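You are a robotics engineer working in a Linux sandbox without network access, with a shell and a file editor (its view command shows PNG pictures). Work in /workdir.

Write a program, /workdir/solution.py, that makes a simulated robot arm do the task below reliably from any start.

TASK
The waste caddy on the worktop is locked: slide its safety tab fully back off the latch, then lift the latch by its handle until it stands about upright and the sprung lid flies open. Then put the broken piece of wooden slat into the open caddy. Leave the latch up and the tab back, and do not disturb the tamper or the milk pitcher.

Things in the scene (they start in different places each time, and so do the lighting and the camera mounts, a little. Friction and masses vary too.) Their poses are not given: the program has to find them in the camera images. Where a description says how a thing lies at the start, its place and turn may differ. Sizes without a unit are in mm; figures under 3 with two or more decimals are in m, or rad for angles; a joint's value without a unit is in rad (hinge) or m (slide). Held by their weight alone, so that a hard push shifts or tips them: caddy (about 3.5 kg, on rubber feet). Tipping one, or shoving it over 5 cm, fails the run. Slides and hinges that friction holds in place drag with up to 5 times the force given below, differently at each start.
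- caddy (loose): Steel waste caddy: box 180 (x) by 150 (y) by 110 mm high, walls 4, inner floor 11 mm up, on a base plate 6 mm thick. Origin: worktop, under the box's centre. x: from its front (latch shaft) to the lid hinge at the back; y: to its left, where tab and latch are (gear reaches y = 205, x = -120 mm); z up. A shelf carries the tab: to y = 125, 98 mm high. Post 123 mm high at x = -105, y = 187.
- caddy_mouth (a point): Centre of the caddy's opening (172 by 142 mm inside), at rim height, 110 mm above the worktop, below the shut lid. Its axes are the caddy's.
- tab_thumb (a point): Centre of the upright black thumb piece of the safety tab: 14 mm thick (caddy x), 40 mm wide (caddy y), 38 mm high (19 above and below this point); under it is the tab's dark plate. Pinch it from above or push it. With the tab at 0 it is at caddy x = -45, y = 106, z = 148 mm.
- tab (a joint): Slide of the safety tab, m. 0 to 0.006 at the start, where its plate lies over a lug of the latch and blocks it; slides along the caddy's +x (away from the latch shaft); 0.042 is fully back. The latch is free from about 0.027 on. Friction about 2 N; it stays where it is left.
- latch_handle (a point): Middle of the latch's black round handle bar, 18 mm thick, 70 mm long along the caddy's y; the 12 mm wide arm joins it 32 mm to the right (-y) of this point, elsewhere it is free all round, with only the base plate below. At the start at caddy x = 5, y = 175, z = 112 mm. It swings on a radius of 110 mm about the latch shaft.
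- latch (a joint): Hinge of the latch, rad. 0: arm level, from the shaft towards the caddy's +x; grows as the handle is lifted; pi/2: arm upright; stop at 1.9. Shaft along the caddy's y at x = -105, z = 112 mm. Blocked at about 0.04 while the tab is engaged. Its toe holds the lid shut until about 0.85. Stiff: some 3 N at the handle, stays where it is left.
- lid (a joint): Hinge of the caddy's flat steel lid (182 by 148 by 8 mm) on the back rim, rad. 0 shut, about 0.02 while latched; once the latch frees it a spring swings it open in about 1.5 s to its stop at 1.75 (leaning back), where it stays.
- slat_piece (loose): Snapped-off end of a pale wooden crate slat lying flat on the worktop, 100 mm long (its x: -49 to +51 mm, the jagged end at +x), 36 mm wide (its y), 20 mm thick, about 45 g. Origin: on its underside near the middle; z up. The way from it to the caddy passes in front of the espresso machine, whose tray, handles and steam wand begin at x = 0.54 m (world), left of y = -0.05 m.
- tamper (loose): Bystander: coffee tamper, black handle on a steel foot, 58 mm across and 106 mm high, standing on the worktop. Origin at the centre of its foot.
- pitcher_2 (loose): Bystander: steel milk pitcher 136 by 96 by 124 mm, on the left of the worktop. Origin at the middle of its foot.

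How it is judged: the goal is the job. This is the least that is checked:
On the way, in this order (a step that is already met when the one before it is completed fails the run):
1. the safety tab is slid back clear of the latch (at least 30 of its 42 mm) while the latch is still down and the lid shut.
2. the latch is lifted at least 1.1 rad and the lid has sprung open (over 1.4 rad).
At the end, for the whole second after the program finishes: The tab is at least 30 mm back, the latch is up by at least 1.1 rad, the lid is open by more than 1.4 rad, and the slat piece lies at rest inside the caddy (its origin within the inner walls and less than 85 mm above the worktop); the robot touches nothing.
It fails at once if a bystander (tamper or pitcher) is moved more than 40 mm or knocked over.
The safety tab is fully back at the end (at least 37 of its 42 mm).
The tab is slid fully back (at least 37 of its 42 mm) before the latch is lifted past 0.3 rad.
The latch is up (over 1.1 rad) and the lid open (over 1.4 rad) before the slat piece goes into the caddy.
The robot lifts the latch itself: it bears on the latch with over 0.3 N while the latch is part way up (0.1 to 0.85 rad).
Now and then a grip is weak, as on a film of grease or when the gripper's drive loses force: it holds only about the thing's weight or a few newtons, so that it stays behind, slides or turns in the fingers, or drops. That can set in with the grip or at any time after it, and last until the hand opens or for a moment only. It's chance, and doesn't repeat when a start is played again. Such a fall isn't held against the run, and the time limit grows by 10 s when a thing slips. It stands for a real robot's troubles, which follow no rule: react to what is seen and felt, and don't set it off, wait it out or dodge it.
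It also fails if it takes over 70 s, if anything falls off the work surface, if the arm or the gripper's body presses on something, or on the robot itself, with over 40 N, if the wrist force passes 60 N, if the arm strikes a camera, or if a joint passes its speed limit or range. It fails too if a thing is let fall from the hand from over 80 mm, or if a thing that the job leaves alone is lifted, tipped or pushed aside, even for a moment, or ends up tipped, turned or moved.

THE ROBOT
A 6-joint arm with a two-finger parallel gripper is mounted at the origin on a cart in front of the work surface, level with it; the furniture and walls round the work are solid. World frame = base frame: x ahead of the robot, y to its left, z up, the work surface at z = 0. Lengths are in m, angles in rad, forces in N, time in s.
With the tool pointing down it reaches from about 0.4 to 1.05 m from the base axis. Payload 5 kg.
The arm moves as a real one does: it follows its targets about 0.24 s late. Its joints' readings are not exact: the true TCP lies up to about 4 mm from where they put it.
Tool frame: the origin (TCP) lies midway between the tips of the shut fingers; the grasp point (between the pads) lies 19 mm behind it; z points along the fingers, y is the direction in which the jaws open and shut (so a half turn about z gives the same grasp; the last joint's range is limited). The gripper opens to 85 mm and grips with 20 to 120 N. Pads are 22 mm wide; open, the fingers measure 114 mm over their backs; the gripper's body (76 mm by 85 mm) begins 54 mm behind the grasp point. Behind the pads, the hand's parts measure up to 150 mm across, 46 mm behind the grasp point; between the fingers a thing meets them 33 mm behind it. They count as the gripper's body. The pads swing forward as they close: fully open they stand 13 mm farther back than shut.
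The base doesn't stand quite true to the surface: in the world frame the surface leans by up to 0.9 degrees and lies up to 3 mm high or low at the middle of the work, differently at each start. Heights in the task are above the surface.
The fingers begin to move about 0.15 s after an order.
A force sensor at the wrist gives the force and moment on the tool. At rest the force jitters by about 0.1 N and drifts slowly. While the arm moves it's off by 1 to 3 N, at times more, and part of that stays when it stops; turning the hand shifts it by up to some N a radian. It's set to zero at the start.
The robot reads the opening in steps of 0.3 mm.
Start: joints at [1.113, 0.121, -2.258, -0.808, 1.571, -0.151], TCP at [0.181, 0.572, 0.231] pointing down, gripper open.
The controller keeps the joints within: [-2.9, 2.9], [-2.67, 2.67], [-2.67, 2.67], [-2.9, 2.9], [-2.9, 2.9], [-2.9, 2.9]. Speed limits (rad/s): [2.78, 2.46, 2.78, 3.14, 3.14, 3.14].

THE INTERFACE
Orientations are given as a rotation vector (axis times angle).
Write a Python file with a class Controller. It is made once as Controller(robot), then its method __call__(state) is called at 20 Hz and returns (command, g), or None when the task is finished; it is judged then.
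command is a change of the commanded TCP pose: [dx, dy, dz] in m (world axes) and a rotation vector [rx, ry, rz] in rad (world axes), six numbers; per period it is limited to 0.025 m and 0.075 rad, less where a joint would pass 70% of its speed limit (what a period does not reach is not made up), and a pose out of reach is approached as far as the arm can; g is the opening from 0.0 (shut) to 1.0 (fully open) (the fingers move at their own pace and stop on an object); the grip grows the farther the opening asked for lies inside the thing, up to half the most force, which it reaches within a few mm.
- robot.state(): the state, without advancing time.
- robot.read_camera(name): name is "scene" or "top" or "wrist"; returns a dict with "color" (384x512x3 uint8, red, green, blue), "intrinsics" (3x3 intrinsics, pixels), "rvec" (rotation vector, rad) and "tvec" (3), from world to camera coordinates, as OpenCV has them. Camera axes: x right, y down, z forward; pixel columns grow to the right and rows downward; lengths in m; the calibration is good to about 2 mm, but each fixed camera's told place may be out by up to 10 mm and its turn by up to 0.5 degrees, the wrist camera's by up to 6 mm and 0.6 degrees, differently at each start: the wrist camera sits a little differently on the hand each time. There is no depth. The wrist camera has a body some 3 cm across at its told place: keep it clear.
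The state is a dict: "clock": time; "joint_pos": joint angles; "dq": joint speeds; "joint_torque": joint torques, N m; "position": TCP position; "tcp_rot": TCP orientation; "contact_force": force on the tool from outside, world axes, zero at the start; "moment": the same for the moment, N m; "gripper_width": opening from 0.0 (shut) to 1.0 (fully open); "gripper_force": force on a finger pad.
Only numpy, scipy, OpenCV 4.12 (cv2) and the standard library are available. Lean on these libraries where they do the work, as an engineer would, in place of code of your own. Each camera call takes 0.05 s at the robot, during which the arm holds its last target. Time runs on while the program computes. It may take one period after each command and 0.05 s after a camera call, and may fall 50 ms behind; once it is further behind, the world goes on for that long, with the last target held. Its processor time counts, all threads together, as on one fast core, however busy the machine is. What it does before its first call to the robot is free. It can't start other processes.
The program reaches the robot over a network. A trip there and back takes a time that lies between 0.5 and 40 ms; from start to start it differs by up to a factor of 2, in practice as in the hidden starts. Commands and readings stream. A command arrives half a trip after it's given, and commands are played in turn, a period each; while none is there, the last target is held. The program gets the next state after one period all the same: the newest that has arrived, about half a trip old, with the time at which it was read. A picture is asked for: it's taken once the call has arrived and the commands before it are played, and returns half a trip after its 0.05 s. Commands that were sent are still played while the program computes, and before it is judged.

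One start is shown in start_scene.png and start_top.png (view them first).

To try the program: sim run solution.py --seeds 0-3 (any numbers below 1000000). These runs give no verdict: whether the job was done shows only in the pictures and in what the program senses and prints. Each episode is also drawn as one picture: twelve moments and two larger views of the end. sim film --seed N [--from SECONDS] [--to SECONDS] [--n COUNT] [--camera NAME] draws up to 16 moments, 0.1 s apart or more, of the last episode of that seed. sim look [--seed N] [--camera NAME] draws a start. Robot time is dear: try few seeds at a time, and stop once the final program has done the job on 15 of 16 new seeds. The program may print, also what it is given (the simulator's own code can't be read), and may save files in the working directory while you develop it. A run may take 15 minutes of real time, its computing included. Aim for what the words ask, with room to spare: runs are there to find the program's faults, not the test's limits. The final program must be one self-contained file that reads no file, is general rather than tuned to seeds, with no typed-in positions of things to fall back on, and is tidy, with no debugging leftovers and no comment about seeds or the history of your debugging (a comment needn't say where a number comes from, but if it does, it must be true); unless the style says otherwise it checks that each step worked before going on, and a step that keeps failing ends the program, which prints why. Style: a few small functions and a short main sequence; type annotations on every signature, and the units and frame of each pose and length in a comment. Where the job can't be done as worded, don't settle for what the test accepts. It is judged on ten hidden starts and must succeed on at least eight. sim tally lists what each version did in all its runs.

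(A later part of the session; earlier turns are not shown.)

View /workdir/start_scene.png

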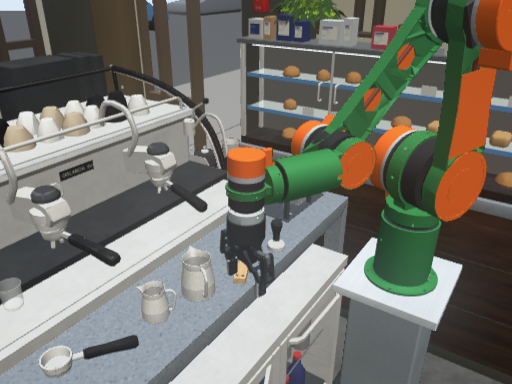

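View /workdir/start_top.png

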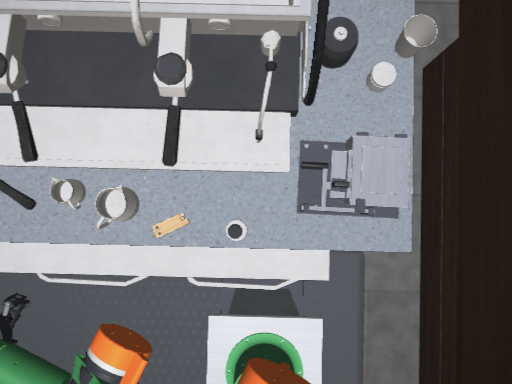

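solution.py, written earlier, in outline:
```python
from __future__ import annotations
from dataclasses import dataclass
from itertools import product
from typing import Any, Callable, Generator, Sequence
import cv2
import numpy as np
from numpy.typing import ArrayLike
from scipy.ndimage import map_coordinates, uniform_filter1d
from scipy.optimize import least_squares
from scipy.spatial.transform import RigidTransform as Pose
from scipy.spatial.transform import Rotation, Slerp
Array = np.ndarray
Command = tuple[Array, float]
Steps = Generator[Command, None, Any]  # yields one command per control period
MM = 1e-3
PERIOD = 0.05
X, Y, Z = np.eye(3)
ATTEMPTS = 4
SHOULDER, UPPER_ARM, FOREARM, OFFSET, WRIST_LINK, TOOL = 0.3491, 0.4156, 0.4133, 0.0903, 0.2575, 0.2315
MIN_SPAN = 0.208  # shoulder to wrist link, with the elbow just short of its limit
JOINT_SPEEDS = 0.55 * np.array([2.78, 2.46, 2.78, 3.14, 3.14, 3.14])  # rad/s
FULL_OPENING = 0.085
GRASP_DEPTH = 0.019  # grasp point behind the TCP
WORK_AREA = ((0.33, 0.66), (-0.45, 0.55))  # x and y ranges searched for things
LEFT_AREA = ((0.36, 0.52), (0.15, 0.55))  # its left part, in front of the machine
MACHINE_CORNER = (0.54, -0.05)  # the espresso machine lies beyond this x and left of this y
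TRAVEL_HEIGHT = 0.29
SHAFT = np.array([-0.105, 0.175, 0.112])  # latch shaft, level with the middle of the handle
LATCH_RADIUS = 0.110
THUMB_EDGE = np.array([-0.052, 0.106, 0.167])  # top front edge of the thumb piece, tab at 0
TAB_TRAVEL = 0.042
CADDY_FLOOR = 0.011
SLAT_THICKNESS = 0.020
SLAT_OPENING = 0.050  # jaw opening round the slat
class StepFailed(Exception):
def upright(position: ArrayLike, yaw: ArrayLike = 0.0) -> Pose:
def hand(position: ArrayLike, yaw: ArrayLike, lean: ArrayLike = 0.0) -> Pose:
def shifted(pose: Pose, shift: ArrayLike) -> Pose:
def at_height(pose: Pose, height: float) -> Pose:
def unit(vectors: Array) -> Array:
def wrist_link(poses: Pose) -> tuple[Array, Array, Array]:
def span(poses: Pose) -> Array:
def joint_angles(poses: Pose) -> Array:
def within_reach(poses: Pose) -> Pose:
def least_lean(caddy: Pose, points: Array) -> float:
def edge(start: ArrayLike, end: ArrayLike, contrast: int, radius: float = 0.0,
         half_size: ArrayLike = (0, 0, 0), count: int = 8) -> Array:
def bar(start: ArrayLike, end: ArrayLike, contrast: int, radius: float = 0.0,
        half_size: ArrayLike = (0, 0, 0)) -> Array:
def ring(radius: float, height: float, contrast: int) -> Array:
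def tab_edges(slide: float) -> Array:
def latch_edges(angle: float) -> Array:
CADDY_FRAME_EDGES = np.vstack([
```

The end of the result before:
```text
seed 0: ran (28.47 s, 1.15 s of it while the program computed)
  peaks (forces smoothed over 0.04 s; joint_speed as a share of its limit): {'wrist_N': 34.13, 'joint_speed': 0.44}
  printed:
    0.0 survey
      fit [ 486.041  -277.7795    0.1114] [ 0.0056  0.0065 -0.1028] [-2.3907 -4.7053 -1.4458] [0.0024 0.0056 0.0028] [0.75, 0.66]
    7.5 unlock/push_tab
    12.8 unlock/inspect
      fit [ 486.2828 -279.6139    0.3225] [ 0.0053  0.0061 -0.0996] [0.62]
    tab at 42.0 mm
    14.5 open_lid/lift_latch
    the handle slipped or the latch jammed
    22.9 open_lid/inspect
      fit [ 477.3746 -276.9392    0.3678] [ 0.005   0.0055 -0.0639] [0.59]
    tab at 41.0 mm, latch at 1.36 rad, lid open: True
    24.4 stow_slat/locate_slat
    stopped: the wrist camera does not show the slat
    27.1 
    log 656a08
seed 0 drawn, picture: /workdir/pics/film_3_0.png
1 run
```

```bash
cd /workdir; cat > show.py <<'E'
import sys,pickle,numpy as np,cv2
from solution import *
np.set_printoptions(precision=1,suppress=True,linewidth=170,floatmode='fixed')
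L=pickle.load(open(f'd/r_{sys.argv[1]}.pkl','rb'))
C=Pose.from_matrix(L['fits'][0][1]).inv()
if len(sys.argv)>2:
  t0,t1,k=float(sys.argv[2]),float(sys.argv[3]),int(sys.argv[4])
  for st,T,op,b,n in L['log'][::k]:
    if t0<=st['clock']<=t1:print('%.2f'%st['clock'],n[-2:][0][0][:5] if n else '',[l for _,l in n[2:3]],C.apply(T[:3,3])*1e3,(C.apply(st['position'])-C.apply(T[:3,3]))*1e3,'F',C.rotation.apply(st['contact_force']-b),'M %.2f'%C.rotation.apply(st['moment'])[1],'op %.1f w %.1f gf %.1f'%(op*1e3,st['gripper_width']*85,st['gripper_force']))
w=[c['color'][...,::-1] for n,i,c in L['pics']];w+=[w[0]*0]*(-len(w)%3)
cv2.imwrite('m.png',np.vstack([np.hstack(w[i:i+3]) for i in range(0,len(w),3)]))
E
python3 show.py 656a08 9 23 2
```

View /workdir/m.png

```text
9.02 wait [537] [-37.5 106.0 147.0] [-0.4 -0.6  8.3] F [-0.1 -0.1  0.0] M -0.00 op 45.0 w 44.9 gf 0.0
9.12 wait [537] [-37.5 106.0 147.0] [-1.2  0.0  1.6] F [-0.2 -0.3 -0.3] M -0.01 op 45.0 w 44.9 gf 0.0
9.22 wait [537] [-37.5 106.0 147.0] [-0.7  0.1  0.5] F [-0.1 -0.3 -0.3] M -0.01 op 45.0 w 44.9 gf 0.0
9.32 wait [537] [-37.5 106.0 147.0] [ 0.4 -0.1  1.9] F [0.1 0.0 0.1] M -0.01 op 45.0 w 44.9 gf 0.0
9.42 move [538] [-37.3 106.0 147.0] [ 0.6 -0.2  2.5] F [0.0 0.0 0.0] M -0.01 op 45.0 w 44.9 gf 0.0
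9.52 move [538] [-36.0 106.0 147.0] [-0.6 -0.1  2.5] F [-0.1 -0.0 -0.1] M -0.00 op 45.0 w 44.9 gf 0.0
9.62 move [538] [-33.8 106.0 147.0] [-3.1  0.1  1.9] F [ 0.2 -0.1  0.2] M -0.01 op 45.0 w 44.9 gf 0.0
9.72 move [538] [-30.5 106.0 147.0] [-6.7  0.6  0.6] F [-0.4 -0.2 -0.2] M 0.00 op 45.0 w 44.9 gf 0.0
9.82 move [538] [-27.0 106.0 147.0] [-9.2  0.8 -0.1] F [-0.2  0.0 -0.2] M 0.00 op 45.0 w 44.9 gf 0.0
9.92 move [538] [-23.5 106.0 147.0] [-9.6  0.5  0.2] F [-0.3  0.2 -0.1] M -0.00 op 45.0 w 44.9 gf 0.0
10.02 move [538] [-20.0 106.0 147.0] [-9.5  0.3  0.6] F [-0.5  0.2 -0.3] M 0.01 op 45.0 w 44.9 gf 0.0
10.12 move [538] [-16.5 106.0 147.0] [-9.6  0.3  0.5] F [ 0.2  0.1 -0.2] M -0.01 op 45.0 w 44.9 gf 0.0
10.22 move [538] [-13.0 106.0 147.0] [-10.0   0.4   0.3] F [-9.3  0.9  6.9] M 1.78 op 45.0 w 45.2 gf 4.5
10.32 move [538] [ -9.5 106.0 147.0] [-10.2   0.4   0.3] F [-9.2  1.0  7.5] M 1.81 op 45.0 w 45.2 gf 4.5
10.42 move [538] [ -6.0 106.0 147.0] [-10.2   0.4   0.3] F [-9.3  1.8  7.5] M 1.80 op 45.0 w 45.2 gf 4.5
10.52 move [538] [ -2.5 106.0 147.0] [-10.2   0.4   0.3] F [-9.2  2.0  7.6] M 1.81 op 45.0 w 45.2 gf 4.5
10.62 move [538] [  1.0 106.0 147.0] [-10.2   0.4   0.3] F [-9.0  2.2  8.1] M 1.82 op 45.0 w 45.2 gf 4.5
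10.72 move [538] [  4.1 106.0 147.0] [-9.8  0.4  0.3] F [-9.1  2.6  8.9] M 1.83 op 45.0 w 45.2 gf 4.5
10.82 move [538] [  6.2 106.0 147.0] [-8.4  0.4  0.3] F [-9.3  2.7  8.5] M 1.83 op 45.0 w 45.2 gf 4.5
10.92 move [538] [  7.3 106.0 147.0] [-6.2  0.4  0.3] F [-8.8  3.6  9.0] M 1.85 op 45.0 w 45.2 gf 4.5
11.02 move [542] [  7.5 106.0 147.0] [-3.6  0.4  0.3] F [-8.8  2.7  8.5] M 1.81 op 45.0 w 45.2 gf 4.5
11.12 move [542] [  7.8 106.0 147.0] [-1.9  0.4  0.2] F [-9.3  2.4  8.6] M 1.82 op 45.0 w 45.2 gf 4.4
11.22 move [542] [  8.1 106.0 147.0] [-1.3  0.4  0.2] F [-9.3  3.0  8.5] M 1.82 op 45.0 w 45.2 gf 4.4
11.32 move [542] [  8.7 106.0 147.0] [-1.3  0.4  0.2] F [-9.3  1.9  7.9] M 1.80 op 45.0 w 45.2 gf 4.4
11.42 move [542] [  9.3 106.0 147.0] [-1.5  0.4  0.3] F [-9.2  1.6  7.1] M 1.78 op 45.0 w 45.2 gf 4.4
11.52 move [542] [  9.9 106.0 147.0] [-1.7  0.4  0.3] F [-9.2  1.9  6.9] M 1.78 op 45.0 w 45.2 gf 4.4
11.62 move [542] [ 10.5 106.0 147.0] [-1.7  0.4  0.3] F [-9.3  2.1  7.2] M 1.79 op 45.0 w 45.2 gf 4.4
11.72 move [542] [ 11.1 106.0 147.0] [-1.7  0.4  0.2] F [-9.1  2.2  7.5] M 1.78 op 45.0 w 45.2 gf 4.4
11.82 move [542] [ 11.7 106.0 147.0] [-1.7  0.4  0.3] F [-9.0  2.2  7.4] M 1.78 op 45.0 w 45.2 gf 4.4
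11.92 move [542] [ 12.3 106.0 147.0] [-1.8  0.4  0.2] F [-8.8  2.4  7.6] M 1.78 op 45.0 w 45.2 gf 4.4
12.02 move [542] [ 12.9 106.0 147.0] [-1.8  0.4  0.3] F [-8.9  2.3  7.4] M 1.79 op 45.0 w 45.2 gf 4.4
12.12 move [542] [ 13.5 106.0 147.0] [-1.8  0.4  0.2] F [-8.8  2.5  7.6] M 1.79 op 45.0 w 45.2 gf 4.4
12.22 move [542] [ 14.1 106.0 147.0] [-1.7  0.4  0.3] F [-9.1  2.6  7.7] M 1.79 op 45.0 w 45.2 gf 4.4
12.32 move [542] [ 14.7 106.0 147.0] [-1.8  0.4  0.2] F [-9.0  2.7  7.6] M 1.79 op 45.0 w 45.2 gf 4.4
12.42 move [543] [ 14.3 106.0 147.0] [-0.8  0.4  0.2] F [-17.0   3.7  12.4] M 3.32 op 45.0 w 45.2 gf 8.3
12.52 move [543] [ 12.1 106.2 147.1] [ 1.6  0.3 -0.1] F [-24.5   4.5  18.8] M 4.92 op 45.0 w 45.2 gf 12.2
12.62 move [543] [ 10.0 106.3 147.1] [ 3.9  0.2 -0.2] F [-26.7   4.7  21.4] M 5.38 op 45.0 w 45.2 gf 13.3
12.72 move [543] [  7.8 106.4 147.2] [ 5.9  0.1 -0.2] F [-23.6   1.8  17.6] M 4.72 op 45.0 w 45.2 gf 11.8
12.82 move [515] [  7.4 106.5 150.0] [ 5.4  0.3 -2.8] F [-0.8 -0.8  0.1] M 0.13 op 45.0 w 45.2 gf 0.4
12.92 move [515] [  7.3 106.5 164.2] [  3.7   0.5 -16.9] F [ 0.0 -0.2 -0.1] M -0.01 op 45.0 w 44.9 gf 0.0
13.02 move [515] [  7.2 106.7 189.9] [  1.5   0.7 -41.8] F [ 0.3 -0.4 -0.5] M -0.02 op 45.0 w 44.9 gf 0.0
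13.12 move [515] [  7.0 106.8 219.1] [ -1.3   1.3 -66.7] F [-0.5  0.3 -0.9] M -0.01 op 45.0 w 44.9 gf 0.0
13.22 move [515] [  6.8 106.9 239.8] [ -2.9   1.8 -73.7] F [-0.5 -0.1 -1.0] M -0.00 op 45.0 w 44.9 gf 0.0
13.32 move [515] [  6.8 107.0 249.0] [ -1.5   1.2 -58.0] F [ 0.2 -0.4 -0.7] M -0.01 op 45.0 w 44.9 gf 0.0
13.42 move [516] [  5.7 108.3 251.7] [  2.2  -1.1 -31.9] F [0.5 0.6 1.0] M -0.01 op 45.0 w 44.9 gf 0.0
13.52 move [516] [  0.6 114.6 263.4] [  8.8  -8.0 -22.2] F [-0.5  0.7  1.4] M -0.01 op 45.0 w 44.9 gf 0.0
13.62 move [516] [ -7.1 124.1 280.7] [ 15.0 -16.7 -30.4] F [-0.1 -0.1  0.1] M -0.02 op 45.0 w 44.9 gf 0.0
13.72 move [516] [-14.7 133.5 298.1] [ 17.6 -22.4 -43.9] F [-0.1 -0.0 -1.0] M -0.02 op 45.0 w 44.9 gf 0.0
13.82 move [516] [-19.3 139.1 308.4] [ 15.8 -21.3 -44.7] F [-0.4 -0.9 -1.2] M -0.02 op 45.0 w 44.9 gf 0.0
13.92 wait [516] [-20.0 140.0 310.0] [ 10.6 -14.3 -29.5] F [-0.7 -0.7 -0.4] M -0.00 op 45.0 w 44.9 gf 0.0
14.02 wait [516] [-20.0 140.0 310.0] [  6.1  -7.5 -11.7] F [-0.9  0.2  1.0] M 0.01 op 45.0 w 44.9 gf 0.0
14.12 wait [516] [-20.0 140.0 310.0] [ 3.4 -3.4 -0.7] F [-0.2  0.2  1.3] M 0.02 op 45.0 w 44.9 gf 0.0
14.22 wait [516] [-20.0 140.0 310.0] [ 1.6 -1.5  0.9] F [-0.0 -0.0  0.5] M 0.00 op 45.0 w 44.9 gf 0.0
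14.32 wait [516] [-20.0 140.0 310.0] [ 0.3 -0.6 -1.9] F [-0.2  0.1  0.0] M -0.00 op 45.0 w 44.9 gf 0.0
14.42 wait [516] [-20.0 140.0 310.0] [-0.2 -0.2 -3.2] F [ 0.1  0.0 -0.1] M -0.01 op 45.0 w 44.9 gf 0.0
14.72 move [558] [-18.5 141.6 301.7] [-1.4 -1.4  8.0] F [-0.1 -0.0 -0.1] M -0.00 op 45.0 w 44.9 gf 0.0
14.82 move [558] [-15.1 145.5 282.4] [-4.8 -5.1 27.7] F [-0.4  0.1 -0.2] M -0.00 op 45.0 w 44.9 gf 0.0
14.92 move [558] [ -9.7 151.5 252.0] [ -8.2 -10.5  57.3] F [-0.5 -0.4  0.5] M 0.01 op 45.0 w 44.9 gf 0.0
15.02 move [558] [ -2.8 159.2 213.4] [-11.6 -16.4  87.0] F [-0.9 -0.8  0.7] M 0.00 op 45.0 w 44.9 gf 0.0
15.12 move [558] [  3.2 166.0 179.4] [-13.3 -19.0 100.0] F [-0.6  0.3  1.4] M 0.00 op 45.0 w 44.9 gf 0.0
15.22 move [558] [  7.3 170.5 156.5] [-11.7 -17.7  92.4] F [0.0 0.2 0.3] M -0.04 op 45.0 w 44.9 gf 0.0
15.32 move [558] [  9.4 172.9 144.6] [ -9.3 -13.0  67.8] F [-0.6 -0.0 -0.8] M -0.09 op 45.0 w 44.9 gf 0.0
15.42 move [559] [  9.6 173.3 141.7] [-7.5 -6.6 36.7] F [-0.1 -0.3 -0.1] M -0.12 op 45.0 w 44.9 gf 0.0
15.52 move [559] [  8.7 173.3 136.4] [-4.8 -2.1 18.8] F [-0.7  0.2 -1.3] M -0.14 op 45.0 w 44.9 gf 0.0
15.62 move [559] [  7.2 173.3 126.9] [-1.6  0.2 16.8] F [ 0.8  0.3 -0.6] M -0.15 op 45.0 w 44.9 gf 0.0
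15.72 move [559] [  5.0 173.2 113.5] [ 3.1  0.3 26.9] F [-0.0  0.4  0.0] M -0.12 op 45.0 w 44.9 gf 0.0
15.82 move [559] [  3.3 173.2 102.6] [ 7.6 -0.5 35.9] F [0.0 0.1 0.9] M -0.11 op 45.0 w 44.9 gf 0.0
15.92 move [559] [  2.2 173.2  95.9] [ 8.2 -0.5 34.3] F [0.5 0.4 0.0] M -0.12 op 45.0 w 44.9 gf 0.0
16.02 move [559] [  1.8 173.2  93.4] [ 5.8  0.2 23.8] F [-0.4 -0.2 -0.2] M -0.12 op 45.0 w 44.9 gf 0.0
16.12 wait [561] [  1.8 173.2  93.4] [ 2.8  0.7 12.2] F [ 0.1  0.2 -0.2] M -0.12 op 26.0 w 44.9 gf 0.0
16.22 wait [561] [  1.8 173.2  93.4] [0.9 0.8 4.9] F [-0.3 -0.0 -0.6] M -0.11 op 26.0 w 44.9 gf 0.0
16.32 wait [561] [  1.8 173.2  93.4] [0.6 0.6 2.5] F [-0.4  0.2 -0.4] M -0.12 op 26.0 w 33.0 gf 0.0
16.42 wait [561] [  1.8 173.2  93.4] [1.2 0.2 2.8] F [-0.3 -0.2  0.1] M -0.12 op 26.0 w 26.2 gf 0.0
16.52 lift_ [568] [  1.8 173.2  93.4] [1.5 0.1 3.1] F [0.0 0.0 0.0] M -0.12 op 25.5 w 25.9 gf 0.0
16.62 lift_ [568] [  1.8 173.2  93.4] [1.2 0.1 2.5] F [-0.0 -0.2 -0.2] M -0.12 op 24.5 w 25.9 gf 0.0
16.72 lift_ [568] [  1.8 173.2  93.4] [0.7 0.2 1.5] F [-0.2  0.2 -0.2] M -0.12 op 23.5 w 25.5 gf 0.0
16.82 lift_ [568] [  1.8 173.2  93.4] [0.3 0.3 0.8] F [ 0.1 -0.0 -0.3] M -0.11 op 22.5 w 24.6 gf 0.0
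16.92 lift_ [568] [  1.8 173.2  93.4] [0.2 0.3 0.6] F [ 0.0 -0.2 -0.2] M -0.12 op 21.5 w 23.7 gf 0.0
17.02 lift_ [568] [  1.8 173.2  93.4] [0.2 0.3 0.6] F [ 0.1 -0.1 -0.2] M -0.12 op 20.5 w 22.4 gf 0.0
17.12 lift_ [568] [  1.8 173.2  93.4] [0.2 0.3 0.5] F [ 0.1 -0.2 -0.1] M -0.12 op 19.5 w 21.5 gf 0.0
17.22 lift_ [568] [  1.8 173.2  93.4] [0.1 0.3 0.6] F [ 0.1 -0.2 -0.2] M -0.12 op 18.5 w 20.6 gf 0.0
17.32 lift_ [568] [  1.8 173.2  93.4] [0.1 0.3 0.6] F [ 0.2 -0.2 -0.2] M -0.12 op 17.5 w 19.6 gf 0.0
17.42 lift_ [568] [  1.8 173.2  93.4] [0.1 0.3 0.5] F [ 0.1 -0.2 -0.3] M -0.14 op 16.5 w 18.4 gf 0.1
17.52 lift_ [568] [  2.1 173.2  93.4] [-0.1  0.3  0.7] F [ 5.9  1.5 -2.6] M -1.23 op 15.5 w 17.8 gf 5.8
17.62 lift_ [574] [  2.5 173.2  93.3] [-0.4  0.3  0.7] F [6.0 2.0 0.0] M -1.14 op 15.0 w 17.1 gf 24.2
17.72 lift_ [574] [  2.8 173.2  94.1] [-0.7  0.3 -0.1] F [5.4 2.8 3.8] M -0.99 op 15.0 w 16.5 gf 44.6
17.82 lift_ [574] [  3.2 173.2  95.8] [-1.0  0.3 -1.8] F [5.8 3.0 7.5] M -0.93 op 15.0 w 16.2 gf 55.4
17.92 lift_ [574] [  3.4 173.2  98.5] [-1.3  0.3 -4.6] F [5.9 3.2 8.2] M -0.93 op 15.0 w 16.2 gf 55.4
18.02 lift_ [574] [  3.7 173.2 102.2] [-1.7  0.3 -8.1] F [8.4 2.5 1.4] M -1.61 op 15.0 w 16.2 gf 55.0
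18.12 lift_ [574] [  3.7 173.2 106.6] [ -2.2   0.4 -11.6] F [ 8.4 -1.8 -9.4] M -2.00 op 15.0 w 16.2 gf 54.5
18.22 lift_ [574] [  3.4 173.2 111.0] [ -2.1   0.5 -13.7] F [  6.8  -3.4 -12.1] M -2.15 op 15.0 w 16.2 gf 54.3
18.32 lift_ [574] [  2.8 173.2 115.4] [ -1.6   0.5 -14.6] F [  5.2  -4.3 -15.9] M -2.38 op 15.0 w 16.2 gf 54.0
18.42 lift_ [574] [  1.7 173.2 119.7] [ -0.7   0.5 -14.7] F [  2.0  -4.4 -16.0] M -1.90 op 15.0 w 16.2 gf 53.7
18.52 lift_ [574] [  0.2 173.2 123.8] [  0.6   0.5 -14.2] F [ -3.9  -5.4 -16.9] M -0.87 op 15.0 w 16.2 gf 53.5
18.62 lift_ [574] [ -1.6 173.2 127.8] [  2.2   0.5 -13.3] F [ -4.3  -1.0 -13.4] M -0.25 op 15.0 w 16.2 gf 53.3
18.72 lift_ [574] [ -3.6 173.2 131.8] [  4.0   0.5 -12.3] F [ -5.4   0.5 -13.7] M -0.02 op 15.0 w 16.2 gf 52.8
18.82 lift_ [574] [ -5.7 173.2 135.7] [  5.6   0.4 -11.4] F [ -3.2   2.7 -14.4] M -0.55 op 15.0 w 16.2 gf 52.6
18.92 lift_ [574] [ -7.8 173.2 139.6] [  6.3   0.4 -10.8] F [  3.2   2.7 -13.6] M -1.66 op 15.0 w 16.2 gf 52.5
19.02 lift_ [574] [ -9.8 173.2 143.5] [  6.8   0.4 -10.2] F [  5.5   1.4 -13.8] M -2.21 op 15.0 w 16.2 gf 52.2
19.12 lift_ [574] [-11.9 173.2 147.3] [ 7.0  0.3 -9.9] F [  5.9   0.7 -13.6] M -2.40 op 15.0 w 16.2 gf 51.9
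19.22 lift_ [574] [-14.2 173.2 151.1] [ 7.3  0.3 -9.7] F [  5.6   1.4 -10.7] M -1.98 op 15.0 w 16.2 gf 51.9
19.32 lift_ [574] [-16.7 173.2 154.7] [ 7.7  0.3 -9.5] F [  8.2   1.1 -10.4] M -2.43 op 15.0 w 16.2 gf 51.7
19.42 lift_ [574] [-19.3 173.2 158.3] [ 8.2  0.3 -9.1] F [  8.4   0.4 -11.1] M -2.56 op 15.0 w 16.2 gf 51.4
19.52 lift_ [574] [-22.1 173.2 161.7] [ 8.7  0.3 -8.8] F [  6.6  -1.0 -12.5] M -2.38 op 15.0 w 16.2 gf 51.0
19.62 lift_ [574] [-25.0 173.2 165.0] [ 9.2  0.4 -8.4] F [  6.8  -1.1 -13.8] M -2.51 op 15.0 w 16.2 gf 50.7
19.72 lift_ [574] [-28.0 173.2 168.2] [ 9.6  0.4 -8.1] F [ 8.2  0.9 -9.2] M -2.42 op 15.0 w 16.2 gf 50.8
19.82 lift_ [574] [-31.2 173.1 171.2] [10.1  0.4 -7.7] F [ 9.8  0.4 -8.9] M -2.80 op 15.0 w 16.2 gf 50.6
19.92 lift_ [574] [-34.5 173.1 174.1] [10.5  0.4 -7.2] F [  7.8  -1.4 -11.5] M -2.53 op 15.0 w 16.2 gf 50.1
20.02 lift_ [574] [-38.0 173.1 176.8] [10.9  0.4 -6.8] F [  7.4  -0.7 -13.2] M -2.60 op 15.0 w 16.2 gf 49.9
20.12 lift_ [574] [-41.4 173.1 179.5] [11.2  0.4 -6.3] F [ 9.2  1.1 -8.2] M -2.50 op 15.0 w 16.2 gf 50.1
20.22 lift_ [574] [-45.1 173.1 182.0] [11.6  0.4 -5.9] F [10.5  0.3 -7.6] M -2.90 op 15.0 w 15.9 gf 50.0
20.32 lift_ [574] [-48.8 173.1 184.3] [12.0  0.4 -5.4] F [ 9.9 -1.2 -9.7] M -2.83 op 15.0 w 15.9 gf 49.6
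20.42 lift_ [574] [-52.7 173.1 186.4] [12.3  0.3 -4.9] F [  7.9  -0.8 -11.1] M -2.52 op 15.0 w 15.9 gf 49.4
20.52 lift_ [574] [-56.6 173.1 188.5] [12.6  0.3 -4.4] F [ 9.4  0.1 -7.4] M -2.59 op 15.0 w 15.9 gf 49.5
20.62 lift_ [574] [-60.6 173.1 190.3] [13.0  0.3 -3.8] F [12.1 -0.6 -6.7] M -3.06 op 15.0 w 15.9 gf 49.6
20.72 lift_ [574] [-64.6 173.0 192.1] [13.3  0.3 -3.2] F [11.7 -1.8 -7.9] M -3.15 op 15.0 w 15.9 gf 49.4
20.82 lift_ [574] [-68.7 173.0 193.7] [13.6  0.2 -2.8] F [11.2  0.1 -4.4] M -2.77 op 15.0 w 15.9 gf 49.5
20.92 lift_ [574] [-72.8 173.0 195.3] [13.9  0.2 -2.2] F [13.4 -1.1 -2.9] M -3.26 op 15.0 w 15.9 gf 49.7
21.02 lift_ [574] [-76.9 173.0 196.8] [14.3  0.1 -1.7] F [15.0 -1.8 -1.7] M -3.58 op 15.0 w 15.9 gf 49.8
21.12 lift_ [574] [-81.1 173.0 198.3] [14.7 -0.0 -1.3] F [15.7 -0.2  2.4] M -3.36 op 15.0 w 15.9 gf 50.0
21.22 lift_ [574] [-85.3 173.0 199.7] [15.1 -0.1 -0.7] F [18.7 -1.7  5.5] M -3.96 op 15.0 w 15.9 gf 50.3
21.32 lift_ [574] [-89.5 173.0 201.3] [15.7 -0.2 -0.2] F [19.3 -0.2 10.6] M -3.98 op 15.0 w 15.9 gf 50.4
21.42 lift_ [574] [-93.7 173.0 202.9] [16.1 -0.3  0.1] F [20.5 -0.9 13.1] M -4.24 op 15.0 w 15.9 gf 50.5
21.52 lift_ [574] [-97.9 172.9 204.4] [16.5 -0.4  0.5] F [21.3 -1.9 14.7] M -4.44 op 15.0 w 15.9 gf 50.3
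21.62 lift_ [574] [-101.8  172.9  205.7] [16.4 -0.5  1.0] F [21.2 -2.1 17.1] M -4.33 op 15.0 w 15.9 gf 50.1
21.72 wait [575] [-103.4  172.9  206.4] [13.8 -0.7  2.1] F [20.8 -3.1 18.8] M -4.19 op 15.0 w 15.9 gf 49.9
21.82 wait [575] [-103.4  172.9  206.4] [ 9.8 -0.8  3.6] F [19.9 -4.1 18.5] M -3.96 op 15.0 w 15.9 gf 49.4
21.92 wait [577] [-103.4  172.9  206.4] [ 6.6 -1.0  4.9] F [16.9 -5.2 16.7] M -3.40 op 45.0 w 15.9 gf 48.7
22.02 wait [577] [-103.4  172.9  206.4] [ 5.0 -1.0  5.3] F [17.6 -6.8 12.9] M -3.81 op 45.0 w 15.9 gf 48.5
22.12 wait [577] [-103.4  172.9  206.4] [ 4.0 -0.9  4.9] F [-0.0 -0.3 -0.7] M -0.10 op 45.0 w 20.9 gf 0.0
22.22 wait [577] [-103.4  172.9  206.4] [ 1.4 -0.0  2.3] F [ 0.0 -0.1 -0.3] M -0.11 op 45.0 w 35.5 gf 0.0
22.32 wait [577] [-103.4  172.9  206.4] [0.5 0.3 1.3] F [-0.0  0.2 -0.2] M -0.12 op 45.0 w 44.9 gf 0.0
22.42 move [578] [-102.9  172.9  209.2] [-0.1  0.3 -1.9] F [ 0.0 -0.0 -0.2] M -0.12 op 45.0 w 44.9 gf 0.0
22.52 move [578] [-101.1  172.9  220.5] [ -2.2   0.3 -13.5] F [0.1 0.2 0.0] M -0.12 op 45.0 w 44.9 gf 0.0
22.62 move [578] [-99.3 172.9 231.7] [ -5.4   0.8 -25.5] F [-0.5 -0.2 -0.6] M -0.12 op 45.0 w 44.9 gf 0.0
22.72 move [578] [-97.5 173.0 243.0] [ -7.3   0.8 -32.6] F [-0.3 -0.2 -1.2] M -0.12 op 45.0 w 44.9 gf 0.0
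22.82 move [578] [-97.0 173.0 245.9] [ -4.6   0.0 -24.1] F [ 0.3  0.4 -0.7] M -0.11 op 45.0 w 44.9 gf 0.0
22.92 move [515] [-97.1 173.0 254.4] [ -1.6  -0.5 -20.4] F [-0.2  0.1  0.6] M -0.12 op 45.0 w 44.9 gf 0.0
```

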